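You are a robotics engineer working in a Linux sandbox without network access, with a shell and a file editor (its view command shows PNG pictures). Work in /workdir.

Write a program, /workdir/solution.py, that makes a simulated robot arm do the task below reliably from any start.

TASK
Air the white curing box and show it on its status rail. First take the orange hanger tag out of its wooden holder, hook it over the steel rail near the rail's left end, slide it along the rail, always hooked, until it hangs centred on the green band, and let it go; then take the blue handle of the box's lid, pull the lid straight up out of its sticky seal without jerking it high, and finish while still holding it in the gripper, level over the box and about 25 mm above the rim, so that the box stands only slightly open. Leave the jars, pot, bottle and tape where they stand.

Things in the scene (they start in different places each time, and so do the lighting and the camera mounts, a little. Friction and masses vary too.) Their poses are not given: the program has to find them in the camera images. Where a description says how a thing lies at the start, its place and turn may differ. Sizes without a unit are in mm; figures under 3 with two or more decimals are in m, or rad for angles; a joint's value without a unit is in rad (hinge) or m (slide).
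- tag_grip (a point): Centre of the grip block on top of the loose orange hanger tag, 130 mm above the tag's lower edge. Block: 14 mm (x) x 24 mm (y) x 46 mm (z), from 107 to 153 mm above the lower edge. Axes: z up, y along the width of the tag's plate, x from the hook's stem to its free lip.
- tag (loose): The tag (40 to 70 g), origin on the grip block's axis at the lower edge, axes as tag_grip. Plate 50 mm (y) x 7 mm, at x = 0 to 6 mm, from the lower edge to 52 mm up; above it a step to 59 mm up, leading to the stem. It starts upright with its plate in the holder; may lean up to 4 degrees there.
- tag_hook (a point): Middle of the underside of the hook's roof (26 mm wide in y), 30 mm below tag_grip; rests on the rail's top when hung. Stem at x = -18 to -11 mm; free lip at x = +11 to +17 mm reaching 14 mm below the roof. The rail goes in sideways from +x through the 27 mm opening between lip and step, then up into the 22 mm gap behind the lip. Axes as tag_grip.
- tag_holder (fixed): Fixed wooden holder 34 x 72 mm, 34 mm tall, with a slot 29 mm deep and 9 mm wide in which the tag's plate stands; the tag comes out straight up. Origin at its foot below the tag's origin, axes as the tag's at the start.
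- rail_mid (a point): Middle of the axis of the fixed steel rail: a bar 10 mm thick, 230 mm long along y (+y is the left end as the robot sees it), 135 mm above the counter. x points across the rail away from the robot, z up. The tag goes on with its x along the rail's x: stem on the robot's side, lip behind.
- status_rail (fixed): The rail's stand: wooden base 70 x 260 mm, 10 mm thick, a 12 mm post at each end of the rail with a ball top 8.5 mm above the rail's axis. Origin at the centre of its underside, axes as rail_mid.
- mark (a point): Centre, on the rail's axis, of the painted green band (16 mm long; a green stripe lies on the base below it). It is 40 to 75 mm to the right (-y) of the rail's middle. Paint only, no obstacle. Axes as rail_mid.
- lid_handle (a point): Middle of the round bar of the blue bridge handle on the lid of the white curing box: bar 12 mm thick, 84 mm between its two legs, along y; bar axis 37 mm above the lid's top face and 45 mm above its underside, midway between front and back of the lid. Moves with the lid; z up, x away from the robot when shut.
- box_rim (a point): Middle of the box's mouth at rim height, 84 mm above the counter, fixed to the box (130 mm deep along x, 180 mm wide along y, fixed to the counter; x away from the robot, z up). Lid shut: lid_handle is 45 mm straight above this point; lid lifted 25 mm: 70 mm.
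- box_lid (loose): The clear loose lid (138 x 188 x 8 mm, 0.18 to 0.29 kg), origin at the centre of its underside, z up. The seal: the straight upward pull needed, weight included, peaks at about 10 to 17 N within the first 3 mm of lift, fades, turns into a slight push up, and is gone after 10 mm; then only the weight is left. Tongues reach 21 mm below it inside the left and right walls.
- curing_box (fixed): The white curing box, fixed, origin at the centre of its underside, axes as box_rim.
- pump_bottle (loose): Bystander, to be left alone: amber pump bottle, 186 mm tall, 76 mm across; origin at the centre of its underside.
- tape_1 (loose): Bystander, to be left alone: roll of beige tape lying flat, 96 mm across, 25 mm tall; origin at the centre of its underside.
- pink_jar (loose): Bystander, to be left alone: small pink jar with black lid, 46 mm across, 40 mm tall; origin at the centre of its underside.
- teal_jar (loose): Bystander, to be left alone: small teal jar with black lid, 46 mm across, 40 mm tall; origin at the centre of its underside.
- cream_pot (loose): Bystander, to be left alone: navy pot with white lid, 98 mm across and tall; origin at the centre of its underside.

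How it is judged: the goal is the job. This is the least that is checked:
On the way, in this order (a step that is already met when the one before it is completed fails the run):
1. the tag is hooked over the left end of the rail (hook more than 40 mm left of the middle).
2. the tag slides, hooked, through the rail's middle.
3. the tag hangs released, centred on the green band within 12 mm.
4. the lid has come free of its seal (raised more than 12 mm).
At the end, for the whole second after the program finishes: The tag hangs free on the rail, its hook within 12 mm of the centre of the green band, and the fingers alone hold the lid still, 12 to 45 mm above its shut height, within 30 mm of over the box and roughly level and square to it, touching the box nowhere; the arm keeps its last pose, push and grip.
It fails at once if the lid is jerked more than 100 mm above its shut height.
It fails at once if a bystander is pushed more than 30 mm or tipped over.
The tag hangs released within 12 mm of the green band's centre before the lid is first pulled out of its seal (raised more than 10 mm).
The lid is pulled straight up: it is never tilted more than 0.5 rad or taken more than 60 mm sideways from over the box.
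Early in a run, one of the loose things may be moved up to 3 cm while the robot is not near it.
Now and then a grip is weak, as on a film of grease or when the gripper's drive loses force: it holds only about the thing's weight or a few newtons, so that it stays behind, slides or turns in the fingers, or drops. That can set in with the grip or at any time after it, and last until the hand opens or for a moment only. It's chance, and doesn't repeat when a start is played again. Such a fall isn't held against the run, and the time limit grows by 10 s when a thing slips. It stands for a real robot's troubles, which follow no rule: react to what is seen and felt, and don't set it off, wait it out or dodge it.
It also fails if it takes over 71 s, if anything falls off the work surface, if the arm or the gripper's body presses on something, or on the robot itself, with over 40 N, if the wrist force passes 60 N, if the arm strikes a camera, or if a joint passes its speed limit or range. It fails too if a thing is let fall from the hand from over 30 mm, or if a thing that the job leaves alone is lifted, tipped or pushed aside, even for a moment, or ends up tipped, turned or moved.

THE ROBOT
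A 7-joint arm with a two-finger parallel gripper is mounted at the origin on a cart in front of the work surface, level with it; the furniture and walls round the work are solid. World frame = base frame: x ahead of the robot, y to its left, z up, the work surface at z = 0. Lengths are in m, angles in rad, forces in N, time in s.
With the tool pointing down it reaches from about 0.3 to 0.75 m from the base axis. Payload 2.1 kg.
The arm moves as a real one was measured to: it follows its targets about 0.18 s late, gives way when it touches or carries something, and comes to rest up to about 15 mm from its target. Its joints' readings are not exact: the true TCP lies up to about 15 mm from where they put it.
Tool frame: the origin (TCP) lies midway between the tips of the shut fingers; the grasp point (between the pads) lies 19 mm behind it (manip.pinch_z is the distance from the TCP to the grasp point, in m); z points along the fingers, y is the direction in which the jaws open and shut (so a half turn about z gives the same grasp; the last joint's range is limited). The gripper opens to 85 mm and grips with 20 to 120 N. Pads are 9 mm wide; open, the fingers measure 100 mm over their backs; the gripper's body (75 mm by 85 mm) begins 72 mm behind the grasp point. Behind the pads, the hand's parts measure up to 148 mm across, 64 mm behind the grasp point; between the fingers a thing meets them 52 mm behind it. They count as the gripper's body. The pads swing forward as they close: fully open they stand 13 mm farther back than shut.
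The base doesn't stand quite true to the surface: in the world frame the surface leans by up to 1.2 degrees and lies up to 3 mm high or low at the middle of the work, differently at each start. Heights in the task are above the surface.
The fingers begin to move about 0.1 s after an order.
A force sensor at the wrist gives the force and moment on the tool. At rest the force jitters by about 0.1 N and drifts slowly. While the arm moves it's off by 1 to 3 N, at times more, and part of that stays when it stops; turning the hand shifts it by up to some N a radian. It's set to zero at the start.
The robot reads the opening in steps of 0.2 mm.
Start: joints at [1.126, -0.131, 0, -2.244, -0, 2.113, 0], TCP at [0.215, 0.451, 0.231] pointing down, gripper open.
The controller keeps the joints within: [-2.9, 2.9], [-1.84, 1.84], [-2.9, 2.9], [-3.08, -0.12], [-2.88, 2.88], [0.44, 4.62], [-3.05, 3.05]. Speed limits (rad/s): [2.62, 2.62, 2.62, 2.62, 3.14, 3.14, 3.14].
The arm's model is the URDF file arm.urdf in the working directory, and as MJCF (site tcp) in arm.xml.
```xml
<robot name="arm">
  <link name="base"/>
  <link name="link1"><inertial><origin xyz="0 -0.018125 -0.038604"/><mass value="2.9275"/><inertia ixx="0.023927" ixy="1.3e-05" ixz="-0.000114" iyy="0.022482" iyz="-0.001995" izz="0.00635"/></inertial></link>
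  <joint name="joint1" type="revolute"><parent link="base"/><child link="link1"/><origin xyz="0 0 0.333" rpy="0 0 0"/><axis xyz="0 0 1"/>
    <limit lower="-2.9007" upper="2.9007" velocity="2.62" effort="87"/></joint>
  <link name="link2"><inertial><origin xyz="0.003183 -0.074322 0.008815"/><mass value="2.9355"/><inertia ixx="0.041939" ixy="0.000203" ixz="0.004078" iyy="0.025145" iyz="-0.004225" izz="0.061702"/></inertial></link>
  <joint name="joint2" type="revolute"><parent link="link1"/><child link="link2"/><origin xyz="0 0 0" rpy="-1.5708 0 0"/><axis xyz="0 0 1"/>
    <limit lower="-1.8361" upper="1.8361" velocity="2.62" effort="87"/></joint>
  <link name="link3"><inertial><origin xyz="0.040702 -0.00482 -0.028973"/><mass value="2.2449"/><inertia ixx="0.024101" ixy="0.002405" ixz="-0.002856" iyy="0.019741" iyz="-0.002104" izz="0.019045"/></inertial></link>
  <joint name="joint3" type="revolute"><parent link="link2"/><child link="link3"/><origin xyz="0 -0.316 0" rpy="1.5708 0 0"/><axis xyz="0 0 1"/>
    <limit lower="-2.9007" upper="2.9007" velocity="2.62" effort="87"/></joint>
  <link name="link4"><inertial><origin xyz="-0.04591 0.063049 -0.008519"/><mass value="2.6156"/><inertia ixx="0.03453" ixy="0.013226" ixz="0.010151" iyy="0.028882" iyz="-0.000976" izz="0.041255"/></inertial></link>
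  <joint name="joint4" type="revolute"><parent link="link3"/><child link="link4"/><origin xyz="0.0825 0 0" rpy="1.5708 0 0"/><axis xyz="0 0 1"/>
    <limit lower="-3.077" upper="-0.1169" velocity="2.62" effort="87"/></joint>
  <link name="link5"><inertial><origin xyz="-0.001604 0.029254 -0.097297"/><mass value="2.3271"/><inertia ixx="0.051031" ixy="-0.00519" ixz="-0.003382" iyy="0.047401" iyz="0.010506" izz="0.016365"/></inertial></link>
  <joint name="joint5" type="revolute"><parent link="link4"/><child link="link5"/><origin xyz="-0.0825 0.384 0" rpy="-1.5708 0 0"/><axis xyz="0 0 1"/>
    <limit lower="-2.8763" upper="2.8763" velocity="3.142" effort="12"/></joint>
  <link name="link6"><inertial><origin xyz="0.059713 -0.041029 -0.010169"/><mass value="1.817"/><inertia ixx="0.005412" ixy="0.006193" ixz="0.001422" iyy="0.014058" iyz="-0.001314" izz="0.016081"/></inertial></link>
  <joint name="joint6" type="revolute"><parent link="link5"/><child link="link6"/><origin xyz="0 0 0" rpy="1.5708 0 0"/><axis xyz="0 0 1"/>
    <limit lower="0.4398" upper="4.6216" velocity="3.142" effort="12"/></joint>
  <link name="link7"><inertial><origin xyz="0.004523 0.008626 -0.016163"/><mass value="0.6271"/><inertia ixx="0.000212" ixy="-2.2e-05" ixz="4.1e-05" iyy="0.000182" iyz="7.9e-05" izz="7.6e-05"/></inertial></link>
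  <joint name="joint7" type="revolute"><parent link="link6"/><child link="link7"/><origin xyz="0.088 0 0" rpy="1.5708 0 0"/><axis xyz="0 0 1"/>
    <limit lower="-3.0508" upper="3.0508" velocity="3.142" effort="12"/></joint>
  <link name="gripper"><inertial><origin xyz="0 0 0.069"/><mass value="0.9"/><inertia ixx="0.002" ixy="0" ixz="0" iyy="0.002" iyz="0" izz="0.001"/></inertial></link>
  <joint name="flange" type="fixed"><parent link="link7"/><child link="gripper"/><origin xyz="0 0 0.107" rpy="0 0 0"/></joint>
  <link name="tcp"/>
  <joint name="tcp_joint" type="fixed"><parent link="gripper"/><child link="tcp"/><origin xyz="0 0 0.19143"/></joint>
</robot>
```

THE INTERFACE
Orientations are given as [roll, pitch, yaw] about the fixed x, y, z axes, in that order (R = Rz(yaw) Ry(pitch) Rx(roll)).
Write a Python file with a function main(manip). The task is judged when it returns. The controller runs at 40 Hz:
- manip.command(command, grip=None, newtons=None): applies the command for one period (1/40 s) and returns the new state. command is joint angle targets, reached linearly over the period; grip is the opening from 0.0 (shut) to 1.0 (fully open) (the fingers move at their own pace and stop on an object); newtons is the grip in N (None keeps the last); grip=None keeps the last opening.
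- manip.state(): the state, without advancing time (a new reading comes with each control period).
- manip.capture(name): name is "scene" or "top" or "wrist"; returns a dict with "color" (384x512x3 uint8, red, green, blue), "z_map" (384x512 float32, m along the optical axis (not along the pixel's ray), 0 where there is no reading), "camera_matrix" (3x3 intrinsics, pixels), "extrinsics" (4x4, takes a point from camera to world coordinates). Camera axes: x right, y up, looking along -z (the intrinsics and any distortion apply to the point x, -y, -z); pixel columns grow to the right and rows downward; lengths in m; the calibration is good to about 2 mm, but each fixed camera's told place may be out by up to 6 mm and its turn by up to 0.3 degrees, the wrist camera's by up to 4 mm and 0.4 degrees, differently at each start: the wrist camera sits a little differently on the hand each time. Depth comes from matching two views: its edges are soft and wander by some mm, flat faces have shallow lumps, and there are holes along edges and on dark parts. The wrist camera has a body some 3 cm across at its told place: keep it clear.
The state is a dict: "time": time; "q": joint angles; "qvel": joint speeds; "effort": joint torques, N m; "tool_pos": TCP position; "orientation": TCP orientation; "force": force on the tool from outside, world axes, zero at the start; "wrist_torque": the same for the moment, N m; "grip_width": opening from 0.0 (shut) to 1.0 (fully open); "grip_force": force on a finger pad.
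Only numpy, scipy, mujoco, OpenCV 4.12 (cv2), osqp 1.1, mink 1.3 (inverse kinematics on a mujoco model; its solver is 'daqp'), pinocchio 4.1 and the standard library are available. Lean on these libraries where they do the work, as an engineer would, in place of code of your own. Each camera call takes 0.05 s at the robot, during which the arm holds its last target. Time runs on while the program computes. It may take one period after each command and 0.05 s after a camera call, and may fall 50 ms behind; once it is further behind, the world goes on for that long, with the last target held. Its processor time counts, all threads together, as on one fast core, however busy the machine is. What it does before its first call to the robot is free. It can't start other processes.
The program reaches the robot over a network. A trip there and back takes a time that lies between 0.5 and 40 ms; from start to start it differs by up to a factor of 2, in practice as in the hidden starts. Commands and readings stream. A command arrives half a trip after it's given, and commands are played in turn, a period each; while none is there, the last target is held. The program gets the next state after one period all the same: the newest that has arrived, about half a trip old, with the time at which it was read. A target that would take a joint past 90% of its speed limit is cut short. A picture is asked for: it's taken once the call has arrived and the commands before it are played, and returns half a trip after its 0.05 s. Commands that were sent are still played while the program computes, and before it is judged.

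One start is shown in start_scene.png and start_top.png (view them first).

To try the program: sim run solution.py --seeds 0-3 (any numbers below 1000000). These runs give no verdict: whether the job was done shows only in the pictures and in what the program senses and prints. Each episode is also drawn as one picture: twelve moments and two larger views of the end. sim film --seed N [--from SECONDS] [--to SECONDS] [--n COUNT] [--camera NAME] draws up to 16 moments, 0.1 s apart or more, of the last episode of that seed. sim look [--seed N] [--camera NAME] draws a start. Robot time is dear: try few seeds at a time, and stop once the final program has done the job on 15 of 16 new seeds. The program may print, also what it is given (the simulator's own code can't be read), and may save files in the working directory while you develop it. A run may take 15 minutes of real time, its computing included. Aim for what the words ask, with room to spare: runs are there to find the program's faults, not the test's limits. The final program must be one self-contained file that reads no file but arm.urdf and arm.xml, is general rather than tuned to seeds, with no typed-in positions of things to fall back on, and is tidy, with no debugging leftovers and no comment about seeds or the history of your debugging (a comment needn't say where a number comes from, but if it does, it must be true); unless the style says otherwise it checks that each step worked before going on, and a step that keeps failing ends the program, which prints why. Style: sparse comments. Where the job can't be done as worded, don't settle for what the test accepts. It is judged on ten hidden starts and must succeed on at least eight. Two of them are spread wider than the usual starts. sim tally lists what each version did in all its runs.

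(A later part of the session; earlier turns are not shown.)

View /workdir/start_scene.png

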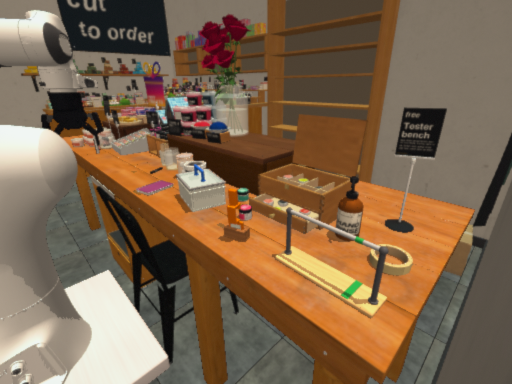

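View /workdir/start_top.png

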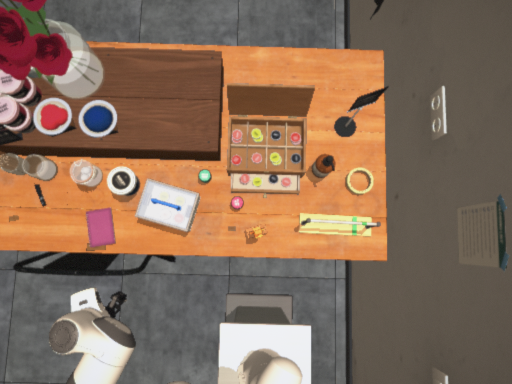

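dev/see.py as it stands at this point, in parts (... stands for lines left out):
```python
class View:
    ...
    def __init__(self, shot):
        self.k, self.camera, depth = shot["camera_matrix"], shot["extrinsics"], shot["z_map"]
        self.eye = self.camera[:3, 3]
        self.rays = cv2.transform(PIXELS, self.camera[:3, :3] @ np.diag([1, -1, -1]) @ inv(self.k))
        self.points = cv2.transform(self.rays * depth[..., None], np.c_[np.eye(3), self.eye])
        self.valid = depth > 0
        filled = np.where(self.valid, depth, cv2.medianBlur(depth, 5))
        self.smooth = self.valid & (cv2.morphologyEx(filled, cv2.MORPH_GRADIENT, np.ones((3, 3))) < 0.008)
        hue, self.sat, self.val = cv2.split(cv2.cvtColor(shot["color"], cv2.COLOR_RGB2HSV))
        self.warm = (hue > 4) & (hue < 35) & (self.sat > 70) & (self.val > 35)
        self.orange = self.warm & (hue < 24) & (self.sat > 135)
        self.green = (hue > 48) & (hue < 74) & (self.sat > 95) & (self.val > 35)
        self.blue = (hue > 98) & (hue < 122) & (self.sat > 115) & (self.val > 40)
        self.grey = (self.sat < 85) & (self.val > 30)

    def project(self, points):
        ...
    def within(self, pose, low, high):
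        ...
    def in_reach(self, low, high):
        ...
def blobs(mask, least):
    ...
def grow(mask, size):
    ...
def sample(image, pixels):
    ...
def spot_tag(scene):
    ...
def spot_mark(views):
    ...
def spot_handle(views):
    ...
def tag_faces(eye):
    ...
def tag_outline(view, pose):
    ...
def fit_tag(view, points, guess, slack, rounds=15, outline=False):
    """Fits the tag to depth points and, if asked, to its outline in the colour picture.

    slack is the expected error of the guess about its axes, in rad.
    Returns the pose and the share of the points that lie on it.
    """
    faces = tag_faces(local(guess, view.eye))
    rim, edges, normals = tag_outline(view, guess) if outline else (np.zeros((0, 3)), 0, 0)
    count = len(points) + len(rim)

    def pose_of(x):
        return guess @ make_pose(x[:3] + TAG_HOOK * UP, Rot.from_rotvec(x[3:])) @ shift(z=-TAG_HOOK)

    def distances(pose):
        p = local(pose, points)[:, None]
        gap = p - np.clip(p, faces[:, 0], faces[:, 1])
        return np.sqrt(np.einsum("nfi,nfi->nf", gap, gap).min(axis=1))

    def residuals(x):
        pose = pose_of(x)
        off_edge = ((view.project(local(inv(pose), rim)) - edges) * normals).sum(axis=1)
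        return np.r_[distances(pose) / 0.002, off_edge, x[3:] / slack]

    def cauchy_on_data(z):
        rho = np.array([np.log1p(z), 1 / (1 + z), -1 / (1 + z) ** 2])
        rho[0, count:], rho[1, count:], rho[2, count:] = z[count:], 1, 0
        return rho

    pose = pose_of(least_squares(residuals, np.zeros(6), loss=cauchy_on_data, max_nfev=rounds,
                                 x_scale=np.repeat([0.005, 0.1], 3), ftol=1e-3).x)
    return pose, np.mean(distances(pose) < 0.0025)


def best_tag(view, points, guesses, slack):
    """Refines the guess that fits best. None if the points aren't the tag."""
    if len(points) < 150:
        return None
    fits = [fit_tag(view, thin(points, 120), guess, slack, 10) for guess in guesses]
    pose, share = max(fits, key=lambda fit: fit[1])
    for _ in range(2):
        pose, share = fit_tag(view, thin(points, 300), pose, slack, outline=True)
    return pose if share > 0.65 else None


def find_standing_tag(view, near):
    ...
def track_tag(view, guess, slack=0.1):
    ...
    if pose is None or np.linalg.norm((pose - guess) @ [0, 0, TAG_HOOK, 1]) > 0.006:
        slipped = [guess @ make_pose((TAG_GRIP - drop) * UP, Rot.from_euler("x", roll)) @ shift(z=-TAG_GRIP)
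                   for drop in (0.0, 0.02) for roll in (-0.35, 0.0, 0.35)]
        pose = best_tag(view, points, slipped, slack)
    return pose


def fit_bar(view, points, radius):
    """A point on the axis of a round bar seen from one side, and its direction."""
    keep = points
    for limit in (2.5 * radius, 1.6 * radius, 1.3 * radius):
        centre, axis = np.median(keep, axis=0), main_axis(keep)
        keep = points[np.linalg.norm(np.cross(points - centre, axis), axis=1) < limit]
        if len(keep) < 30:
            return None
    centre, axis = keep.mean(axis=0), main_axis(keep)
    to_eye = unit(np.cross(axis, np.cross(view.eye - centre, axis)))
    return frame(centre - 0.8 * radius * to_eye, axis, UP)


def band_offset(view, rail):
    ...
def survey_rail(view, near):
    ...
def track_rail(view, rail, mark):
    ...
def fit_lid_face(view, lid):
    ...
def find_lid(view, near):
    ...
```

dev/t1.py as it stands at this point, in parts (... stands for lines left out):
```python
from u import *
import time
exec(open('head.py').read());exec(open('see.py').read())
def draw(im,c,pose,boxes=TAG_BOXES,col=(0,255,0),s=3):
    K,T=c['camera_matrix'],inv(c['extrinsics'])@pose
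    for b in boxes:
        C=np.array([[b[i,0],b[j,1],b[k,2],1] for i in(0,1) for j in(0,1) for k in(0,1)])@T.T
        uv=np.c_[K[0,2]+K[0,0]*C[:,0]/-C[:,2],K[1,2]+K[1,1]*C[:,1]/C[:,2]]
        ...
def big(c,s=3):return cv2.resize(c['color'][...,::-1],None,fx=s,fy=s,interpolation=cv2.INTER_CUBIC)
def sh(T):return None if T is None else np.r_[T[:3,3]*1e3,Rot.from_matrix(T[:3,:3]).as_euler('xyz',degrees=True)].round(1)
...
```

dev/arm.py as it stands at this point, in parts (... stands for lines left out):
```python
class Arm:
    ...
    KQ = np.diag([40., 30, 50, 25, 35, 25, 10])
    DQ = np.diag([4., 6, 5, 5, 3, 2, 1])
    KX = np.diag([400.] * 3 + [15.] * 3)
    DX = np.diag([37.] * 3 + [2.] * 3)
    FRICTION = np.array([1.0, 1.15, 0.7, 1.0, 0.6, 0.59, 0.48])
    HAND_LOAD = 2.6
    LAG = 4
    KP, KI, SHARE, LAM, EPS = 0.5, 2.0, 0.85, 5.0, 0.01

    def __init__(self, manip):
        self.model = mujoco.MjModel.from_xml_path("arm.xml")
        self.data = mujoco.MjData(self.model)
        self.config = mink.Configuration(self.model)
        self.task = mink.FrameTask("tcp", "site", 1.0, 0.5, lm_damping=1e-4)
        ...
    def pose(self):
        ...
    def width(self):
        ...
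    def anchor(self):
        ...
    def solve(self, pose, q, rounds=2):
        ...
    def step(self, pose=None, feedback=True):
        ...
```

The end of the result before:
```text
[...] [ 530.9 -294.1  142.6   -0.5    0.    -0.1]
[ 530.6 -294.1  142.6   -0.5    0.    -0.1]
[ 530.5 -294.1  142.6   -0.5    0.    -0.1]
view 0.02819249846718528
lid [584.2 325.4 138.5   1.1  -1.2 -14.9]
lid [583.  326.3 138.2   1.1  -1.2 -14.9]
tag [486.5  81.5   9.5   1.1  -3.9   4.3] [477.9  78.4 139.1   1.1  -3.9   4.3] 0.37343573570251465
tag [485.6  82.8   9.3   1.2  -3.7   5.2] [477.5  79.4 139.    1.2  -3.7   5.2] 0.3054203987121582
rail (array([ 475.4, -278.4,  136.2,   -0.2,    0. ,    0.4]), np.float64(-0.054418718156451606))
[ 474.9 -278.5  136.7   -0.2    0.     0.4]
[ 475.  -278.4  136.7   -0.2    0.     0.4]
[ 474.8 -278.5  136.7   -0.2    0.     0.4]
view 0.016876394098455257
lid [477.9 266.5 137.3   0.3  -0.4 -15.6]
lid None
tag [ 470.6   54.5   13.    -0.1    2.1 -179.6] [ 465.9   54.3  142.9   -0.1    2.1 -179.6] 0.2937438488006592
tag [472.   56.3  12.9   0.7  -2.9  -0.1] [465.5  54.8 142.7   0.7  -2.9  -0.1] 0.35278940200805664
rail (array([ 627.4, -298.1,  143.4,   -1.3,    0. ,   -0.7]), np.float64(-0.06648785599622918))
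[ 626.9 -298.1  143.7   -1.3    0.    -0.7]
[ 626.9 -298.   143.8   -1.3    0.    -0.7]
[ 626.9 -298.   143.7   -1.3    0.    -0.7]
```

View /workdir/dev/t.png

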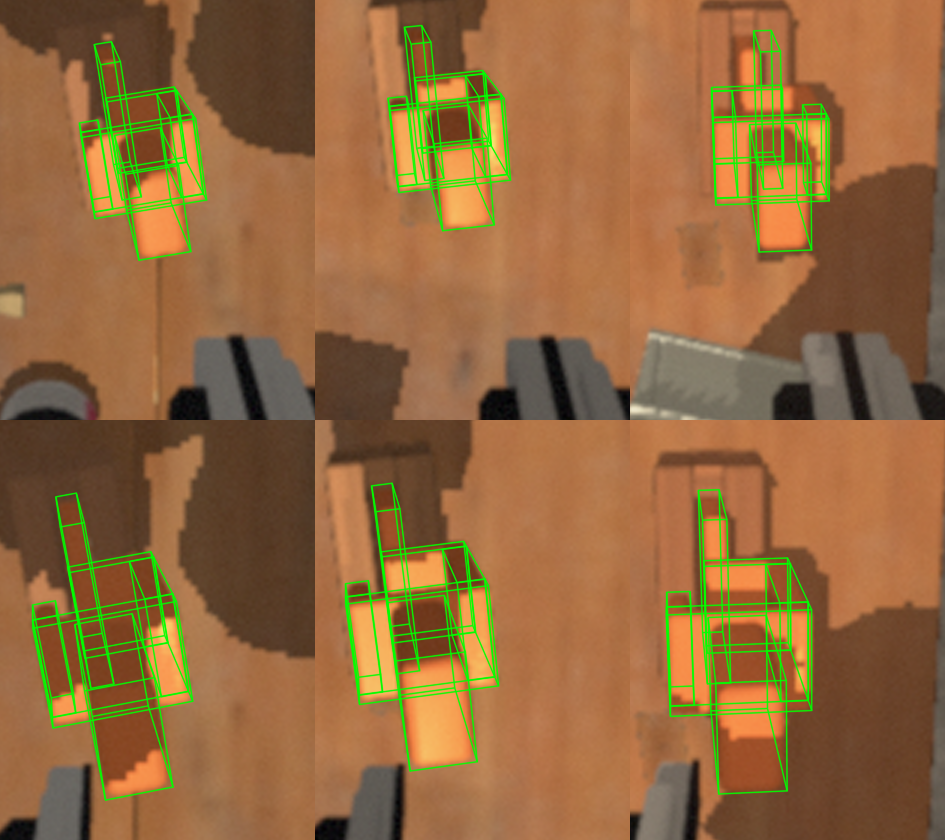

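```bash
cd /workdir/dev; python3 - <<'E'
s=open('see.py').read()
s=s.replace('''    Returns the pose and the share of the points that lie on it.
''','').replace('''    pose = pose_of(least_squares(residuals, np.zeros(6), loss=cauchy_on_data, max_nfev=rounds,
                                 x_scale=np.repeat([0.005, 0.1], 3), ftol=1e-3).x)
    return pose, np.mean(distances(pose) < 0.0025)
''','''    return pose_of(least_squares(residuals, np.zeros(6), loss=cauchy_on_data, max_nfev=rounds,
                                 x_scale=np.repeat([0.005, 0.1], 3), ftol=1e-3).x)
''')
a=s.index('def best_tag');b=s.index('def fit_bar')
s=s[:a]+'''def tag_match(view, mask, pose):
    """How well the depth that the tag would give agrees with the picture, from 0 to 1."""
    near = grow(mask, 15) & view.smooth & view.warm
    rays, seen = view.rays[near] @ pose[:3, :3], view.depth[near]
    cuts = (TAG_BOXES - local(pose, view.eye)) / rays[:, None, None]
    enter, leave = cuts.min(axis=2).max(axis=2), cuts.max(axis=2).min(axis=2)
    expected = np.where(enter < leave, enter, np.inf).min(axis=1)
    counts = mask[near] | (expected < seen)
    return np.mean(np.exp(-((expected - seen)[counts] / 0.005) ** 2))


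def best_tag(view, mask, guesses, slack):
    """Refines the guesses that fit best. None if the masked points aren't the tag."""
    points = view.points[mask]
    if len(points) < 150:
        return None
    poses = [fit_tag(view, thin(points, 120), guess, slack, 8) for guess in guesses]
    poses = sorted(poses, key=lambda pose: -tag_match(view, mask, pose))[:2]
    for _ in range(2):
        poses = [fit_tag(view, thin(points, 250), pose, slack, 8, outline=True) for pose in poses]
    match, pose = max(((tag_match(view, mask, pose), pose) for pose in poses), key=lambda fit: fit[0])
    DBG and print('   match',[round(tag_match(view, mask, p),2) for p in poses],len(points))
    return pose if match > 0.5 else None


def find_standing_tag(view, near):
    """The tag, roughly upright, within some cm of a point on the counter."""
    mask = view.orange & view.smooth & view.within(make_pose(near), [-0.06, -0.06, 0.05], [0.06, 0.06, 0.21])
    points = view.points[mask]
    if len(points) < 150:
        return None
    top = np.median(points[points[:, 2] > np.percentile(points[:, 2], 98) - 0.004], axis=0)
    mask &= view.within(make_pose(top), [-0.04, -0.04, -0.115], [0.04, 0.04, 0.01])
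    roof = view.points[mask & view.within(make_pose(top), [-1, -1, -0.052], [1, 1, -0.042])]
    if len(roof) < 20:
        return None
    across = main_axis(roof[:, :2])
    yaws = np.arctan2(across[1], across[0]) + np.arange(4) * np.pi / 2
    return best_tag(view, mask, [upright(top - TAG_TOP * UP, yaw) for yaw in yaws], 0.1)


def track_tag(view, guess, slack=0.1):
    """The tag near where it is expected, perhaps slid down or swung sideways. None if it isn't there."""
    mask = view.orange & view.smooth & view.within(guess, [-0.03, -0.06, 0.035], [0.03, 0.06, 0.165])
    pose = best_tag(view, mask, [guess], slack)
    if pose is None or np.linalg.norm((pose - guess) @ [0, 0, TAG_HOOK, 1]) > 0.006:
        slipped = [guess @ make_pose((TAG_GRIP - drop) * UP, Rot.from_euler("x", roll)) @ shift(z=-TAG_GRIP)
                   for drop in (0.0, 0.02) for roll in (-0.35, 0.0, 0.35)]
        pose = best_tag(view, mask, slipped, slack)
    return pose


'''+s[b:]
s=s.replace("        self.valid = depth > 0","        self.depth, self.valid = depth, depth > 0")
open('see.py','w').write(s)
E
sed -i 's/^import time/import time;DBG=1/' t1.py; OMP_NUM_THREADS=1 python3 t1.py | grep -E "match|tag"
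```

```text
   match [np.float64(0.94), np.float64(0.82)] 758
tag [561.1 -65.7  12.8   0.5  -3.8   8.1] [552.8 -68.  142.6   0.5  -3.8   8.1] 0.39017343521118164
   match [np.float64(0.93), np.float64(0.82)] 1790
tag [560.  -64.6  13.    0.5  -3.7   8.6] [551.9 -66.9 142.8   0.5  -3.7   8.6] 0.4551560878753662
   match [np.float64(0.94), np.float64(0.81)] 760
tag [486.2  81.5   9.4   1.   -3.6   6.7] [478.4  78.4 139.1   1.   -3.6   6.7] 0.349517822265625
   match [np.float64(0.93), np.float64(0.82)] 1604
tag [485.9  82.8   9.3   1.1  -3.8   5.3] [477.6  79.4 139.    1.1  -3.8   5.3] 0.376129150390625
   match [np.float64(0.84), np.float64(0.92)] 760
tag [470.6  55.1  12.9   0.2  -1.7   4.2] [466.8  54.3 142.8   0.2  -1.7   4.2] 0.49494242668151855
   match [np.float64(0.93), np.float64(0.83)] 1797
tag [471.9  56.3  12.9   0.7  -2.8   0.3] [465.5  54.7 142.8   0.7  -2.8   0.3] 0.46817708015441895
```

```bash
cd /workdir/dev; python3 - <<'E'
s=open('arm.py').read()
s=s.replace("0.5, 2.0, 0.85, 5.0, 0.01","0.6, 2.0, 0.85, 8.0, 0.01")
s+='''
    def wait(self, seconds, feedback=True):
        for _ in range(round(seconds / DT)):
            self.step(feedback=feedback)

    def settle(self, tolerance=0.001, stop=lambda: False):
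        for count in range(28):
            self.step()
            if stop():
                return False
            still = np.abs(self.state["qvel"]).max() < 0.03
            if count >= self.LAG and still and np.linalg.norm(self.pose[:3, 3] - self.ref[:3, 3]) < tolerance:
                break
        return True

    def move(self, *goals, speed=0.25, tolerance=0.001, force=20.0, stop=lambda: False):
        """Moves through the goals. Backs off and returns False if it meets more than force, or on stop()."""
        start_force = np.array(self.state["force"])

        def halt():
            return np.linalg.norm(self.state["force"] - start_force) > force or stop()

        for pose in self.path(goals, speed):
            self.step(pose)
            if halt():
                break
        else:
            if self.settle(tolerance, halt):
                return True
        self.relax(0.3)
        return False

    def path(self, goals, speed):
        """Minimum-jerk legs, each starting before the last has ended so that corners are rounded."""
        legs, last, start = [], self.ref, 0.0
        for goal in goals:
            travel, turn = goal[:3, 3] - last[:3, 3], Rot.from_matrix(goal[:3, :3] @ last[:3, :3].T).as_rotvec()
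            length = max(np.linalg.norm(travel), 0.2 * np.linalg.norm(turn))
            duration = max(length / speed, 2.2 * np.sqrt(length), 0.2)
            if legs:
                start -= 0.3 * min(duration, legs[-1][1])
            legs.append((start, duration, travel, turn))
            last, start = goal, start + duration
        origin = self.ref
        for t in np.arange(DT, start + DT, DT):
            position, rotation = origin[:3, 3], Rot.from_matrix(origin[:3, :3])
            for begin, duration, travel, turn in legs:
                u = min(max((t - begin) / duration, 0), 1)
                u = u ** 3 * (10 - 15 * u + 6 * u * u)
                position, rotation = position + u * travel, Rot.from_rotvec(u * turn) * rotation
            yield make_pose(position, rotation)

    def relax(self, seconds):
        """Lets the arm give way to whatever it touches, and takes the result as its reference."""
        self.anchor()
        self.wait(seconds, feedback=False)
        self.anchor()

    def open(self, width):
        self.grip = width / MAX_OPENING
        self.load = 0.0
        for _ in range(40):
            self.step(feedback=False)
            if self.width > width - 0.006:
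                break

    def close(self, newtons):
        self.grip, self.newtons = 0.0, newtons
        widths = deque(maxlen=6)
        for count in range(60):
            self.step(feedback=False)
            widths.append(self.width)
            if count > 10 and np.ptp(widths) < 0.0003:
                break
        self.anchor()


'''
open('arm.py','w').write(s)
E
cat > job.py <<'E'
class Slipped(Exception):
    """The thing in the hand is not where it should be."""


class Job:
    def __init__(self, manip):
        self.manip = manip
        self.arm = Arm(manip)
        self.rail = self.mark = None
        self.held = None
        self.slid = False

    def say(self, text):
        print(f"{self.arm.state['time']:5.1f} s  {text}")

    def look(self, camera="wrist"):
        return View(self.manip.capture(camera))

    def go(self, *goals, **options):
        if not self.arm.move(*goals, **options):
            raise Failed("the arm met something on its way")

    def travel(self, goal):
        """Goes to a hand pose over the top of everything."""
        here = self.arm.ref
        height = max(TRAVEL_Z, goal[2, 3])
        vias = [shift(z=height - pose[2, 3]) @ pose for pose in (here, goal) if pose[2, 3] < height - 0.035]
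        self.go(*vias, goal, speed=0.35, tolerance=0.004)

    def search(self, name, find, near, offset):
        """Looks down at a rough place, and round it, until find(view) gives something."""
        for dx, dy in ((0, 0), (0.02, 0.03), (-0.02, -0.03)):
            self.travel(make_pose(near + offset + [dx, dy, 0]) @ HAND_DOWN)
            found = find(self.look())
            if found is not None:
                return found
        raise Failed(f"the wrist camera can't find {name}")

    def run(self):
        for _ in range(TRIES):
            scene, top = self.look("scene"), self.look("top")
            tag, mark, handle = spot_tag(scene), spot_mark([scene, top]), spot_handle([top, scene])
            if all(place is not None for place in (tag, mark, handle)):
                break
        else:
            raise Failed("the fixed cameras don't show the tag, the green band and the handle")
        self.rail, self.mark = self.search("the rail", lambda view: survey_rail(view, mark), mark, [0, 0.08, 0.15])
        self.say(f"rail found, band {-1e3 * self.mark:.0f} mm right of its middle")
        self.hang_tag(self.locate_tag(tag * [1, 1, 0]))
        self.air_box(handle)

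    # The tag

    def locate_tag(self, near):
        return self.search("the tag", lambda view: find_standing_tag(view, near), near, [0.02, 0.01, 0.23])

    def hang_tag(self, tag):
        for _ in range(TRIES + 1):
            try:
                self.take_tag(tag)
                if not self.hooked():
                    self.draw_tag()
                    self.hook_on()
                self.slide()
            except Slipped as why:
                self.say(why)
            tag = self.release_tag()
            x, y, z = self.rail_in_hook(tag)
            if self.slid and self.hooked(tag) and abs(y - self.mark) < 0.006:
                self.say(f"tag hangs {1e3 * (y - self.mark):+.1f} mm from the band's centre")
                return
        raise Failed("the tag could not be hung on the band")

    @property
    def tag(self):
        return self.arm.pose @ self.held

    def rail_in_hook(self, tag):
        """The hook's place: across the rail, along it, and the roof's height over the rail's top."""
        return local(self.rail, (tag @ [0, 0, TAG_HOOK, 1])[:3]) - RAIL_RADIUS * UP

    def hooked(self, tag=None):
        x, y, z = self.rail_in_hook(self.tag if tag is None else tag)
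        return abs(x) < 0.009 and abs(y) < RAIL_HALF and -0.005 < z < 0.007

    def hand_at_rail(self, x, y, z):
        """The hand pose that puts the hook at a place as given by rail_in_hook."""
        return self.rail @ shift(x, y, z + RAIL_RADIUS - TAG_HOOK) @ inv(self.held)

    def carry(self, *goals, **options):
        """Moves with the tag. False if it met something."""
        arrived = self.arm.move(*goals, stop=lambda: self.arm.width < 0.009, **options)
        if self.arm.width < 0.009:
            raise Slipped("the tag has left the fingers")
        return arrived

    def check_tag(self):
        """Measures the held tag and the rail in one picture. Returns how far the tag has moved in the hand."""
        view = self.look()
        hand = self.arm.pose
        tag = track_tag(view, hand @ self.held, [0.15, 0.005, 0.005])
        if tag is None:
            raise Slipped("the tag doesn't show between the fingers")
        self.rail = track_rail(view, self.rail, self.mark)
        seen = inv(hand) @ tag
        hook = (seen @ [0, 0, TAG_HOOK, 1])[:3]
        moved = np.linalg.norm(hook - (self.held @ [0, 0, TAG_HOOK, 1])[:3])
        roll = turn_between(self.held, seen)[0]
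        rotation = Rot.from_matrix(self.held[:3, :3]) * Rot.from_euler("x", roll)
        self.held = make_pose(hook, rotation) @ shift(z=-TAG_HOOK)
        DBG and print('   held',sh(self.held@shift(z=TAG_GRIP)),'hook',self.rail_in_hook(self.tag)*1e3,'rail',sh(self.rail),self.arm.state['force'],self.arm.width,self.arm.state['grip_force'])
        return moved

    def take_tag(self, tag):
        grip = shift(z=TAG_GRIP + 0.004 - self.manip.pinch_z) @ HAND_DOWN

        def straightened(tag):
            pivot = TAG_HOOK if self.hooked(tag) else 0.017
            return upright((tag @ [0, 0, pivot, 1])[:3] - pivot * UP, yaw_of(tag))

        self.arm.grip = 0.05 / MAX_OPENING
        self.go(shift(z=0.06) @ straightened(tag) @ grip, tolerance=0.002)
        closer = track_tag(self.look(), tag)
        tag = straightened(tag if closer is None else closer)
        DBG and print('   tag',sh(closer))
        self.held = inv(grip)
        if not self.arm.move(tag @ grip, speed=0.08, force=8):
            raise Slipped("the fingers met something on the way down")
        self.arm.close(TAG_NEWTONS)
        if not 0.009 < self.arm.width < 0.019:
            raise Slipped("the fingers missed the tag's block")
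        self.check_tag()
        self.say("tag gripped")

    def draw_tag(self):
        self.arm.load = TAG_WEIGHT
        if not self.carry(shift(z=0.018) @ self.arm.ref, speed=0.05, force=15, tolerance=0.003):
            raise Slipped("the tag jams in its holder")
        if self.check_tag() > 0.004:
            raise Slipped("the tag stays behind in its holder")

    def hook_on(self):
        """From wherever it is, takes the tag to the front of the rail, onto it and down."""
        entry = TAG_HOOK - TAG_OPENING - RAIL_RADIUS
        x, y, z = self.rail_in_hook(self.tag)
        vias = [shift(z=entry - z) @ self.arm.ref]
        if x > -STANDOFF and y > RAIL_HALF + 0.05:
            vias.append(self.hand_at_rail(-STANDOFF - 0.008, RAIL_HALF + 0.05, entry))
        elif x > -STANDOFF:
            vias = [shift(z=0.13 - z) @ self.arm.ref, self.hand_at_rail(-STANDOFF, HOOK_ON_Y, 0.13)]
        if not self.carry(*vias, self.hand_at_rail(-STANDOFF, HOOK_ON_Y, entry), speed=0.2, force=12, tolerance=0.002):
            raise Failed("the tag met something on its way to the rail")
        for _ in range(TRIES):
            self.check_tag()
            if self.carry(self.hand_at_rail(-STANDOFF + 0.006, HOOK_ON_Y, entry),
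                          self.hand_at_rail(0, HOOK_ON_Y, entry), speed=0.05, force=6):
                self.check_tag()
                self.carry(self.hand_at_rail(0, HOOK_ON_Y, SLIDE_GAP), speed=0.04, force=6)
                self.check_tag()
                if self.hooked():
                    self.say("tag hooked")
                    return
            self.say("the hook missed the rail")
            x = self.rail_in_hook(self.tag)[0]
            self.carry(self.hand_at_rail(x, HOOK_ON_Y, entry), self.hand_at_rail(-STANDOFF, HOOK_ON_Y, entry), speed=0.05)
        raise Failed("the hook doesn't go onto the rail")

    def slide(self):
        """Slides the hooked tag to the band, with a stop while the band still shows."""
        stops = [self.mark + 0.035] * (self.rail_in_hook(self.tag)[1] > self.mark + 0.045) + [self.mark]
        for y in stops:
            if not self.carry(self.hand_at_rail(0, y, SLIDE_GAP), speed=0.07, force=10):
                raise Slipped("the tag sticks on the rail")
            if self.check_tag() > 0.004:
                raise Slipped("the tag has moved in the fingers")
            if not self.hooked():
                raise Slipped("the tag has come off the rail")
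        self.slid = True
        self.carry(self.hand_at_rail(0, self.mark, -0.0005), force=4)

    def release_tag(self):
        """Lets go, backs away upwards and returns where the tag is."""
        tag = self.tag
        self.arm.open(0.045)
        self.go(shift(z=0.055) @ self.arm.ref, tolerance=0.003)
        view = self.look()
        self.rail = track_rail(view, self.rail, self.mark)
        tag = track_tag(view, tag)
        if tag is None:
            raise Failed("the tag is lost")
        DBG and print('   released',sh(tag),self.rail_in_hook(tag)*1e3)
        return tag

    # The lid

    def air_box(self, near):
        self.arm.grip = 0.05 / MAX_OPENING
        shut = None
        for _ in range(TRIES):
            lid = self.locate_lid(near)
            near = lid[:3, 3]
            try:
                lid = self.take_lid(lid)
                shut = lid if shut is None else shut
                self.break_seal()
                self.hold_lid(shut)
                return
            except Slipped as why:
                self.say(why)
                self.put_lid_down(shut)
        raise Failed("the lid could not be held open")

    def locate_lid(self, near):
        return self.search("the lid's handle", lambda view: find_lid(view, near), near, [0, -0.02, 0.1])

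    def check_lid(self):
        """Measures the held lid. Returns how far it has moved in the hand."""
        view = self.look()
        hand = self.arm.pose
        lid = fit_lid_face(view, hand @ self.held)
        if lid is None or self.arm.width < 0.007:
            raise Slipped("the lid has left the fingers")
        before, self.held = self.held, inv(hand) @ lid
        DBG and print('   lid',sh(lid),'held',sh(self.held),self.arm.state['force'],self.arm.width,self.arm.state['grip_force'])
        return np.linalg.norm(self.held[:3, 3] - before[:3, 3])

    def take_lid(self, lid):
        grip = shift(z=-self.manip.pinch_z - 0.002) @ HAND_DOWN
        self.go(lid @ shift(y=-0.01, z=0.05) @ grip, tolerance=0.002)
        closer = find_lid(self.look(), lid[:3, 3])
        DBG and print('   lid',sh(lid),sh(closer))
        lid = lid if closer is None else closer
        self.held = inv(grip)
        if not self.arm.move(lid @ grip, speed=0.08, force=8):
            raise Slipped("the fingers met something on the way down")
        self.arm.close(LID_NEWTONS)
        if not 0.007 < self.arm.width < 0.017:
            raise Slipped("the fingers missed the handle")
        self.check_lid()
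        self.say("handle gripped")
        return self.arm.pose @ self.held

    def break_seal(self):
        """Raises the pull steadily, and drops it to the lid's weight as soon as the lid comes."""
        arm, start = self.arm, self.arm.ref
        rest, peak = arm.state["force"][2], 0.0
        while True:
            arm.load += 12 * DT
            arm.step(feedback=False)
            pull, rise = rest - arm.state["force"][2], arm.pose[2, 3] - start[2, 3]
            peak = max(peak, pull)
            if rise > 0.007 or pull < peak - 3 or arm.load > 35:
                break
        arm.load = LID_WEIGHT
        self.say(f"pulled with up to {peak:.1f} N")
        arm.move(shift(z=LID_LIFT) @ start, speed=0.05, tolerance=0.002, force=30)

    def hold_lid(self, shut):
        """Levels the lid over the box, and makes sure that it stays there."""
        goal = shut @ shift(z=LID_LIFT)
        if self.check_lid() > 0.006:
            raise Slipped("the handle slides in the fingers")
        for _ in range(TRIES):
            self.arm.move(goal @ inv(self.held), speed=0.04, force=10)
            self.arm.wait(0.4, feedback=False)
            crept = self.check_lid()
            lid = self.arm.pose @ self.held
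            error, tilt = local(goal, lid[:3, 3]), np.linalg.norm(turn_between(goal, lid))
            if crept > 0.0015:
                raise Slipped("the handle slides in the fingers")
            if np.linalg.norm(error) < 0.003 and tilt < 0.02:
                self.say(f"lid held {1e3 * (LID_LIFT + error[2]):.1f} mm up, {np.degrees(tilt):.1f} degrees off level")
                return
        raise Slipped("the lid doesn't stay level")

    def put_lid_down(self, shut):
        if shut is not None and self.arm.width > 0.007:
            self.arm.move(shut @ shift(z=0.004) @ inv(self.held), speed=0.04, force=6, tolerance=0.003)
        self.arm.open(0.05)
        self.go(shift(z=0.05) @ self.arm.ref, tolerance=0.004)


def main(manip):
    try:
        Job(manip).run()
    except Failed as why:
        print(f"Stopped: {why}.")
E
sed -i 's/^HOOK_ON_Y = .*/HOOK_ON_Y, STANDOFF, SLIDE_GAP = 0.072, 0.036, 0.001\nTAG_NEWTONS, TAG_WEIGHT = 50.0, 0.55/; s/^LID_LIFT, LID_WEIGHT = .*/LID_NEWTONS, LID_WEIGHT, LID_LIFT = 90.0, 2.3, 0.026/' head.py
cat > tail.py <<'E'

DBG=1
import pickle,time as _t,os,traceback
np.set_printoptions(precision=2,suppress=True,linewidth=160)
def sh(T):return None if T is None else np.r_[T[:3,3]*1e3,Rot.from_matrix(T[:3,:3]).as_euler('xyz',degrees=True)].round(1)
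_main=main
class Rec:
    def __init__(s,m):s.m=m;s.pinch_z=m.pinch_z;s.log=[];s.caps=[];s.job=None
    def state(s):return s.m.state()
    def command(s,q,g=None,n=None):
        g,n=FAULT(s,g,n)
        st=s.m.command(q,g,n);s.log.append((q,s.job.arm.ref,st));return st
    def capture(s,n):
        c=s.m.capture(n);j=s.job;s.caps.append((n,c,j.arm.state,j.rail,j.held,j.arm.pose));return c
FAULT=lambda s,g,n:(g,n)
def main(m):
    r=Rec(m);r.job=Job(r)
    try:r.job.run()
    except Exception:traceback.print_exc(limit=-2);print(traceback.format_exc()[-400:])
    f='/workdir/data/r%d.pkl'%int(_t.time()*1000%1e9);print(f)
    pickle.dump((r.caps,r.log),open(f,'wb'))
E
cat > mk.sh <<'E'
cd /workdir/dev; cat head.py see.py arm.py job.py | grep -v 'DBG and' > ../solution.py; cat head.py see.py arm.py job.py tail.py > run.py
E
sh mk.sh; cd ..; time sim run dev/run.py --seeds 0-1
```

```text
seed 0: ran (12.39 s)
  peaks (forces smoothed over 0.04 s; joint_speed as a share of its limit): {'wrist_N': 2.41, 'joint_speed': 0.67}
  printed:
    Traceback (most recent call last):
      File "/workdir/dev/run.py", line 599, in hang_tag
        self.slide()
        ~~~~~~~~~~^^
      File "/workdir/dev/run.py", line 705, in slide
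        stops = [self.mark + 0.035] * (self.rail_in_hook(self.tag)[1] > self.mark + 0.045) + [self.mark]
                ~~~~~~~~~~~~~~~~~~~~^~~~~~~~~~~~~~~~~~~~~~~~~~~~~~~~~~~~~~~~~~~~~~~~~~~~~~
    TypeError: can't multiply sequence by non-int of type 'numpy.bool'
      2.9 s  rail found, band 59 mm right of its middle
       match [np.float64(0.92), np.float64(0.8)] 1041
       match [np.float64(0.9)] 1937
       tag [558.9 -64.4  12.4   0.6  -3.2   9.4]
       match [np.float64(0.89)] 3883
       held [  -0.5   -1.2  -14.4 -178.8    0.    90. ] hook [ 24.47 228.13 -31.43] rail [ 531.5 -292.6  141.9   -0.7    0.    -0.2] [-3.86 -0.56 -0.26] 0.012507142857142857 50.46533086162526
      6.6 s  tag gripped
       match [np.float64(0.9)] 3915
       held [  -0.3   -1.2  -14.4 -179.1    0.    90. ] hook [ 24.41 227.92 -12.45] rail [ 531.5 -292.6  141.9   -0.7    0.    -0.2] [-5.02 -0.2  -0.82] 0.012507142857142857 50.45094216009602
       match [np.float64(0.9)] 3831
       held [  -0.5   -1.3  -14.3 -179.1    0.    90. ] hook [-35.81  70.68  21.91] rail [ 530.9 -292.6  142.6   -0.7    0.    -0.2] [-3.52 -0.25 -0.02] 0.012507142857142857 50.44524395285407
       match [np.float64(0.91)] 3468
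       held [  -0.4   -1.2  -14.3 -179.1    0.    90. ] hook [ 0.46 72.84 22.68] rail [ 530.9 -292.6  142.1   -0.7    0.    -0.2] [-3.83  0.33 -0.31] 0.012507142857142857 50.45078111143084
       match [np.float64(0.92)] 3468
       held [   0.3   -1.2  -14.6 -179.6    0.    90. ] hook [ 0.26 72.92  0.55] rail [ 530.5 -292.6  142.    -0.7    0.    -0.2] [-3.18  0.03 -0.56] 0.012507142857142857 50.54548110201722
     11.0 s  tag hooked
    ^^^^^^^^^
      File "/workdir/dev/run.py", line 599, in hang_tag
        self.slide()
        ~~~~~~~~~~^^
      File "/workdir/dev/run.py", line 705, in slide
        stops = [self.mark + 0.035] * (self.rail_in_hook(self.tag)[1] > self.mark + 0.045) + [self.mark]
                ~~~~~~~~~~~~~~~~~~~~^~~~~~~~~~~~~~~~~~~~~~~~~~~~~~~~~~~~~~~~~~~~~~~~~~~~~~
    TypeError: can't multiply sequence by non-int of type 'numpy.bool'
    
    /workdir/data/r216720058.pkl
seed 1: ran (12.71 s)
  peaks (forces smoothed over 0.04 s; joint_speed as a share of its limit): {'wrist_N': 3.33, 'joint_speed': 0.61}
  printed:
    Traceback (most recent call last):
      File "/workdir/dev/run.py", line 599, in hang_tag
        self.slide()
        ~~~~~~~~~~^^
      File "/workdir/dev/run.py", line 705, in slide
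        stops = [self.mark + 0.035] * (self.rail_in_hook(self.tag)[1] > self.mark + 0.045) + [self.mark]
                ~~~~~~~~~~~~~~~~~~~~^~~~~~~~~~~~~~~~~~~~~~~~~~~~~~~~~~~~~~~~~~~~~~~~~~~~~~
    TypeError: can't multiply sequence by non-int of type 'numpy.bool'
      3.0 s  rail found, band 67 mm right of its middle
       match [np.float64(0.78), np.float64(0.9)] 1058
       match [np.float64(0.88)] 1966
       tag [470.7  57.   12.5   0.7  -2.3   0.5]
       match [np.float64(0.93)] 3865
       held [   0.5    2.1  -14.2 -179.8    0.    90. ] hook [-160.76  353.62  -27.07] rail [ 627.3 -298.2  143.3   -1.4    0.    -0.8] [ 1.02  1.9  -0.53] 0.012507142857142857 49.83827964908414
      7.0 s  tag gripped
       match [np.float64(0.93)] 3820
       held [  0.6   2.3 -14.  179.8   0.   90. ] hook [-160.8   353.05   -8.26] rail [ 627.3 -298.2  143.3   -1.4    0.    -0.8] [ 1.01  1.67 -1.18] 0.012507142857142857 49.78848828484843
       match [np.float64(0.89)] 3801
       held [  -0.5    2.2  -13.9 -179.3    0.    90. ] hook [-36.36  72.79  21.84] rail [ 627.1 -298.2  144.    -1.4    0.    -0.8] [ 1.43  1.88 -0.6 ] 0.012507142857142857 49.7146237828656
       match [np.float64(0.89)] 3371
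       held [  -0.4    2.1  -13.8 -178.9    0.    90. ] hook [ 0.29 72.4  22.36] rail [ 627.3 -298.2  143.7   -1.4    0.    -0.8] [ 1.47  1.88 -0.68] 0.012507142857142857 49.71197700747325
       match [np.float64(0.92)] 3385
       held [   0.4    2.2  -14.1 -179.7    0.    90. ] hook [ 0.02 72.17  0.66] rail [ 627.1 -298.2  143.7   -1.4    0.    -0.8] [ 1.58  1.77 -0.51] 0.012507142857142857 49.824260710151975
     11.3 s  tag hooked
    ^^^^^^^^^
      File "/workdir/dev/run.py", line 599, in hang_tag
        self.slide()
        ~~~~~~~~~~^^
      File "/workdir/dev/run.py", line 705, in slide
        stops = [self.mark + 0.035] * (self.rail_in_hook(self.tag)[1] > self.mark + 0.045) + [self.mark]
                ~~~~~~~~~~~~~~~~~~~~^~~~~~~~~~~~~~~~~~~~~~~~~~~~~~~~~~~~~~~~~~~~~~~~~~~~~~
    TypeError: can't multiply sequence by non-int of type 'numpy.bool'
    
    /workdir/data/r216722816.pkl
seed 0 drawn, picture: /workdir/pics/film_11_0.png
seed 1 drawn, picture: /workdir/pics/film_11_1.png
2 run

real	1m39.167s
user	0m0.069s
sys	0m0.028s
```

```bash
cd /workdir/dev; python3 - <<'E'
s=open('job.py').read()
s=s.replace('''        stops = [self.mark + 0.035] * (self.rail_in_hook(self.tag)[1] > self.mark + 0.045) + [self.mark]
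        for y in stops:''','''        far = self.rail_in_hook(self.tag)[1] > self.mark + 0.045
        for y in [self.mark + 0.035, self.mark] if far else [self.mark]:''')
open('job.py','w').write(s)
s=open('see.py').read()
s=s.replace("DBG and print('   match'","DBG and (match<.8 or len(poses)>1) and print('   match'")
open('see.py','w').write(s)
E
sed -i "s/grep -v 'DBG and'/grep -v DBG/" mk.sh; sh mk.sh; cd ..; time sim run dev/run.py --seeds 2-5
```

```text
seed 2: ran (38.19 s)
  peaks (forces smoothed over 0.04 s; joint_speed as a share of its limit): {'wrist_N': 14.11, 'joint_speed': 0.71}
  printed:
      2.7 s  rail found, band 56 mm right of its middle
       match [np.float64(0.93), np.float64(0.8)] 999
       tag [484.2  83.1   9.1   1.4  -3.2   5.6]
       held [  -1.8   -0.8  -13.5 -178.3    0.    90. ] hook [ 10.34 359.66 -29.32] rail [ 475.4 -277.7  136.5   -0.5    0.     0.4] [ 1.    0.94 -0.96] 0.012507142857142857 50.610693723137956
      6.8 s  tag gripped
       held [  -1.8   -0.7  -13.5 -178.4    0.    90. ] hook [ 10.48 359.46 -10.16] rail [ 475.4 -277.7  136.5   -0.5    0.     0.4] [-0.33  0.91 -1.04] 0.012507142857142857 50.568695420224685
       held [  -2.    -1.   -13.5 -178.4    0.    90. ] hook [-36.9   71.33  21.8 ] rail [ 475.4 -277.7  136.6   -0.5    0.     0.4] [ 0.47  0.31 -0.62] 0.012507142857142857 50.62210308809881
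       held [  -1.7   -0.8  -13.5 -178.3    0.    90. ] hook [ 0.3  72.71 22.49] rail [ 475.7 -277.7  136.3   -0.5    0.     0.4] [-0.11  0.64 -0.78] 0.012507142857142857 50.61056500810082
       held [  -1.    -0.8  -13.8 -178.9    0.    90. ] hook [-0.11 72.82  0.61] rail [ 475.7 -277.7  136.1   -0.5    0.     0.4] [ 0.12  0.67 -0.24] 0.012507142857142857 50.6133293453604
     11.4 s  tag hooked
       held [  -1.9   -0.8  -13.5 -177.8    0.    90. ] hook [ -0.85 -23.85   2.31] rail [ 476.1 -275.2  134.9   -0.5    0.     0.4] [ 0.22  0.59 -0.6 ] 0.012507142857142857 50.50227111161803
       held [  -1.9   -1.   -13.4 -177.7    0.    90. ] hook [  0.27 -56.12   1.23] rail [ 476.4 -275.2  134.1   -0.5    0.     0.4] [-0.13  0.34 -0.71] 0.012507142857142857 50.586583312251605
       released [ 484.1 -330.    39.6    1.1   -4.4    0.7] [ -0.51 -56.88  -0.61]
     15.7 s  tag hangs -0.9 mm from the band's centre
       lid [584.3 324.1 138.2   1.1  -1.2 -14.8] [583.5 324.7 138.3   1.2  -1.1 -14.9]
     20.7 s  the fingers missed the handle
       lid [585.6 323.8 138.2   1.1  -1.1 -14.8] [584.5 324.4 138.3   1.2  -1.2 -14.7]
       lid [585.  324.5 138.2   1.2  -1.1 -14.6] held [   0.    -0.   -19.8 -180.    -0.1   90. ] [0.18 0.14 0.11] 0.007176229508196721 88.23263168334961
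     26.0 s  handle gripped
     26.9 s  pulled with up to 1.6 N
     27.9 s  the lid has left the fingers
       lid [586.7 323.5 138.2   1.   -1.2 -15. ] [585.7 324.3 138.3   1.2  -1.1 -14.8]
       lid [585.4 324.6 138.3   1.2  -1.1 -14.7] held [   0.     0.   -20.5 -180.     0.1   90. ] [-0.15 -0.28 -0.18] 0.007176229508196721 88.22624266147614
     33.2 s  handle gripped
     35.0 s  pulled with up to 14.1 N
       lid [585.  323.9 165.1   1.   -1.  -14.8] held [  0.    0.  -19.7 179.9   0.1  90. ] [-0.16  0.03 -2.7 ] 0.007176229508196721 89.08739268779755
       lid [585.  324.1 165.4   1.3  -1.2 -14.7] held [  0.    0.  -20.4 180.    0.   90. ] [ 0.17  0.28 -2.16] 0.007176229508196721 89.08267199993134
     36.8 s  lid held 27.2 mm up, 0.2 degrees off level
    /workdir/data/r216960345.pkl
seed 3: ran (38.71 s, 0.18 s of it while the program computed)
  peaks (forces smoothed over 0.04 s; joint_speed as a share of its limit): {'wrist_N': 4.97, 'joint_speed': 0.72}
  printed:
    Traceback (most recent call last):
      File "/workdir/dev/run.py", line 585, in run
        self.air_box(handle)
        ~~~~~~~~~~~~^^^^^^^^
      File "/workdir/dev/run.py", line 746, in air_box
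        raise Failed("the lid could not be held open")
    program.Failed: the lid could not be held open
      2.7 s  rail found, band 43 mm right of its middle
       match [np.float64(0.88), np.float64(0.77)] 952
       tag [525.7 -92.3   7.1   1.2  -4.3 -18. ]
       held [  -1.3   -0.2  -14.  -178.5    0.    90. ] hook [ 96.12 165.2  -31.38] rail [ 451.2 -269.3  136.1   -0.9    0.     7.8] [ 0.16  0.34 -0.15] 0.012302107728337236 49.95699004037306
      6.7 s  tag gripped
       held [  -0.9   -0.5  -14.  -178.9    0.    90. ] hook [ 95.44 165.22 -12.36] rail [ 451.6 -269.3  136.3   -0.9    0.     7.8] [-0.29  0.04 -1.28] 0.01373735362997658 9.087351858615875
       match [np.float64(0.45)] 3220
       match [np.float64(0.93), np.float64(0.93)] 3220
       held [  -0.4   -0.6   -6.9 -178.6    0.    90. ] hook [-37.37  70.45  14.85] rail [ 451.7 -267.2  137.1   -0.9    0.     7.8] [-1.22  0.01 -1.01] 0.01353231850117096 8.850889652967453
       held [  -0.8   -0.4   -6.8 -178.2    0.    90. ] hook [ 0.6  72.15 22.27] rail [ 451.8 -266.9  136.8   -0.9    0.     7.8] [-1.2   0.33 -0.62] 0.01353231850117096 8.864841610193253
       held [  -0.4   -0.4   -6.8 -178.5    0.    90. ] hook [-0.39 71.97  0.18] rail [ 451.8 -266.2  136.8   -0.9    0.     7.8] [-0.72  0.33 -0.78] 0.01353231850117096 8.86264443397522
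     11.3 s  tag hooked
       held [  -1.    -0.4   -6.6 -177.7    0.    90. ] hook [-0.57 -8.17  2.11] rail [ 452.  -266.9  136.    -0.9    0.     7.8] [-0.72  0.3  -0.8 ] 0.01353231850117096 8.86400431394577
       held [  -1.2   -0.6   -6.6 -177.5    0.    90. ] hook [  0.32 -43.34   1.47] rail [ 452.3 -266.9  135.2   -0.9    0.     7.8] [-0.82  0.21 -0.87] 0.01353231850117096 8.863183110952377
       released [ 459.7 -310.5   40.3   -0.2   -0.6    8.2] [  0.37 -44.    -1.02]
     15.4 s  tag hangs -0.7 mm from the band's centre
       lid [531.8 343.3 134.9   0.9  -2.5 -10.2] [529.5 344.2 134.9   1.   -2.5 -10.2]
     20.7 s  the fingers missed the handle
       lid [533.7 344.2 134.7   1.   -2.5 -11.3] [530.9 344.1 134.9   1.   -2.5 -10.5]
     25.6 s  the fingers missed the handle
       lid [534.3 343.2 134.8   1.   -2.6 -11.4] [531.7 344.  134.9   1.   -2.5 -10.4]
     30.9 s  the fingers missed the handle
       lid [534.4 343.5 134.8   1.   -2.5 -10.9] [531.7 343.5 134.9   1.1  -2.5 -10.4]
     36.2 s  the fingers missed the handle
    Traceback (most recent call last):
      File "/workdir/dev/run.py", line 840, in main
        try:r.job.run()
            ~~~~~~~~~^^
      File "/workdir/dev/run.py", line 585, in run
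        self.air_box(handle)
        ~~~~~~~~~~~~^^^^^^^^
      File "/workdir/dev/run.py", line 746, in air_box
        raise Failed("the lid could not be held open")
    program.Failed: the lid could not be held open
    
    /workdir/data/r216946386.pkl
seed 4: ran (24.72 s)
  peaks (forces smoothed over 0.04 s; joint_speed as a share of its limit): {'wrist_N': 14.24, 'joint_speed': 0.62}
  printed:
      2.8 s  rail found, band 59 mm right of its middle
       match [np.float64(0.8), np.float64(0.88)] 1061
       tag [465.2 -88.5  11.2   0.3  -2.4   4.4]
       held [   0.9   -0.2  -14.2 -179.9    0.    90. ] hook [-107.09  158.47  -35.69] rail [ 593.4 -228.   145.3   -1.2    0.     8.5] [ 1.49 -1.28 -0.91] 0.012712177985948477 50.16293984292133
      6.5 s  tag gripped
       held [  1.3  -0.2 -14.3 179.7   0.   90. ] hook [-107.09  158.27  -16.27] rail [ 593.5 -228.   145.2   -1.2    0.     8.5] [ 1.23 -1.33 -1.19] 0.012712177985948477 50.160052957435255
       held [   0.6   -0.5  -14.2 -179.6    0.    90. ] hook [-36.99  73.17  24.21] rail [ 593.7 -228.   143.6   -1.2    0.     8.5] [ 1.21 -1.15 -0.58] 0.012712177985948477 50.13929966116848
       held [  1.1  -0.2 -14.4 179.9   0.   90. ] hook [ 0.36 72.57 22.75] rail [ 594.  -227.9  143.3   -1.2    0.     8.5] [ 1.78 -1.23 -0.56] 0.012712177985948477 50.09853074858256
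       held [   1.    -0.1  -14.3 -180.     0.    90. ] hook [-0.24 71.07  0.68] rail [ 594.  -228.   143.2   -1.2    0.     8.5] [ 1.75 -1.31 -0.61] 0.012712177985948477 50.33476802367659
     10.3 s  tag hooked
       held [   1.1   -0.2  -14.  -179.9    0.    90. ] hook [ -0.04 -26.06   2.04] rail [ 593.4 -225.8  142.1   -1.2    0.     8.5] [ 1.86 -1.53 -0.61] 0.012712177985948477 50.30965697224019
       held [   0.8   -0.5  -14.2 -179.7    0.    90. ] hook [  0.65 -59.48   1.35] rail [ 593.2 -225.9  141.6   -1.2    0.     8.5] [ 1.59 -1.45 -0.44] 0.012712177985948477 50.310534587842994
       released [ 604.8 -285.2   47.    -0.6   -1.2    9.7] [  0.44 -59.48  -0.81]
     14.8 s  tag hangs -0.4 mm from the band's centre
       lid [529.9 328.5 134.4   0.1  -0.7 -15.2] [528.5 330.6 134.4   0.2  -0.7 -15.3]
       lid [529.2 331.3 134.5   0.2  -0.7 -15.2] held [  0.    0.  -19.  179.8  -0.1  90. ] [ 0.5  -0.13  0.18] 0.007381264637002342 88.13536405563354
     19.6 s  handle gripped
     21.3 s  pulled with up to 14.3 N
       lid [528.6 330.6 158.2  -0.   -0.5 -15.2] held [  0.    0.  -19.  179.7  -0.2  90. ] [ 0.55 -0.32 -2.78] 0.007381264637002342 89.07498836517334
       lid [529.1 331.  160.7   0.2  -0.6 -15.2] held [ -0.   -0.  -18.9 179.7  -0.3  90. ] [ 0.48 -0.55 -2.16] 0.007381264637002342 89.07418012619019
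     23.3 s  lid held 26.2 mm up, 0.1 degrees off level
    /workdir/data/r216874165.pkl
seed 5: ran (26.32 s, 0.05 s of it while the program computed)
  peaks (forces smoothed over 0.04 s; joint_speed as a share of its limit): {'wrist_N': 13.09, 'joint_speed': 0.71}
  printed:
      2.7 s  rail found, band 55 mm right of its middle
       match [np.float64(0.94), np.float64(0.82)] 821
       tag [463.5 139.6   7.9   1.   -4.2  31.5]
       held [  -0.2   -1.   -14.5 -179.6    0.    90. ] hook [ 18.67 390.49 -28.06] rail [ 460.3 -252.3  133.1   -0.2    0.     2.5] [-1.6  -2.31 -0.88] 0.012507142857142857 50.33758134722575
      7.0 s  tag gripped
       held [  -0.3   -1.   -14.4 -179.5    0.    90. ] hook [ 18.72 390.35  -9.13] rail [ 460.3 -252.3  133.1   -0.2    0.     2.5] [-2.23 -2.38 -0.9 ] 0.012507142857142857 50.314907712413515
       held [  -0.4   -1.5  -14.5 -179.5    0.    90. ] hook [-36.52  71.34  21.46] rail [ 460.2 -252.3  133.7   -0.2    0.     2.5] [-1.26 -1.42 -0.24] 0.012507142857142857 50.262404615157266
       held [  -0.7   -1.1  -14.4 -179.     0.    90. ] hook [ 0.57 72.31 22.21] rail [ 460.4 -252.3  133.5   -0.2    0.     2.5] [-1.28 -1.08 -0.18] 0.012507142857142857 50.2804895359327
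       held [  -0.5   -1.2  -14.5 -179.1    0.    90. ] hook [-0.53 72.64  0.41] rail [ 460.5 -252.3  133.4   -0.2    0.     2.5] [-0.94 -1.19 -0.57] 0.012507142857142857 50.347504273984214
     11.7 s  tag hooked
       held [  -0.8   -1.2  -14.3 -178.6    0.    90. ] hook [ -0.91 -23.26   2.29] rail [ 460.8 -249.7  132.3   -0.2    0.     2.5] [-1.04 -1.1  -0.58] 0.012507142857142857 50.32652096463153
       held [  -0.9   -1.5  -14.3 -178.5    0.    90. ] hook [  0.23 -55.54   1.23] rail [ 461.  -249.7  131.5   -0.2    0.     2.5] [-1.02 -1.03 -0.45] 0.012507142857142857 50.325459803650574
       released [ 472.5 -303.1   36.7    1.5   -5.1   -1.2] [  0.2  -55.99  -0.49]
     16.1 s  tag hangs -0.7 mm from the band's centre
       lid [510.1 342.1 136.5   1.2  -1.2  -8.3] [507.9 343.3 136.6   1.3  -1.1  -8.1]
       lid [508.6 343.3 136.6   1.3  -1.1  -8. ] held [   0.    -0.   -20.3 -180.    -0.1   90. ] [-0.89 -0.91  0.46] 0.007381264637002342 88.14007759094238
     21.5 s  handle gripped
     23.1 s  pulled with up to 13.6 N
       lid [508.  342.8 163.5   0.9  -0.9  -8. ] held [  0.   -0.  -19.6 179.6  -0.3  90. ] [-0.94 -1.56 -1.99] 0.007381264637002342 88.96901071071625
       lid [508.4 343.2 163.5   1.4  -1.1  -8.2] held [  0.    0.  -20.3 179.7  -0.3  90. ] [-0.61 -0.81 -2.  ] 0.007381264637002342 88.95759880542755
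     24.9 s  lid held 26.9 mm up, 0.2 degrees off level
    /workdir/data/r216887623.pkl
seed 2 drawn, picture: /workdir/pics/film_15_2.png
seed 3 drawn, picture: /workdir/pics/film_15_3.png
seed 4 drawn, picture: /workdir/pics/film_15_4.png
seed 5 drawn, picture: /workdir/pics/film_15_5.png
4 run

real	3m58.491s
user	0m0.085s
sys	0m0.025s
```

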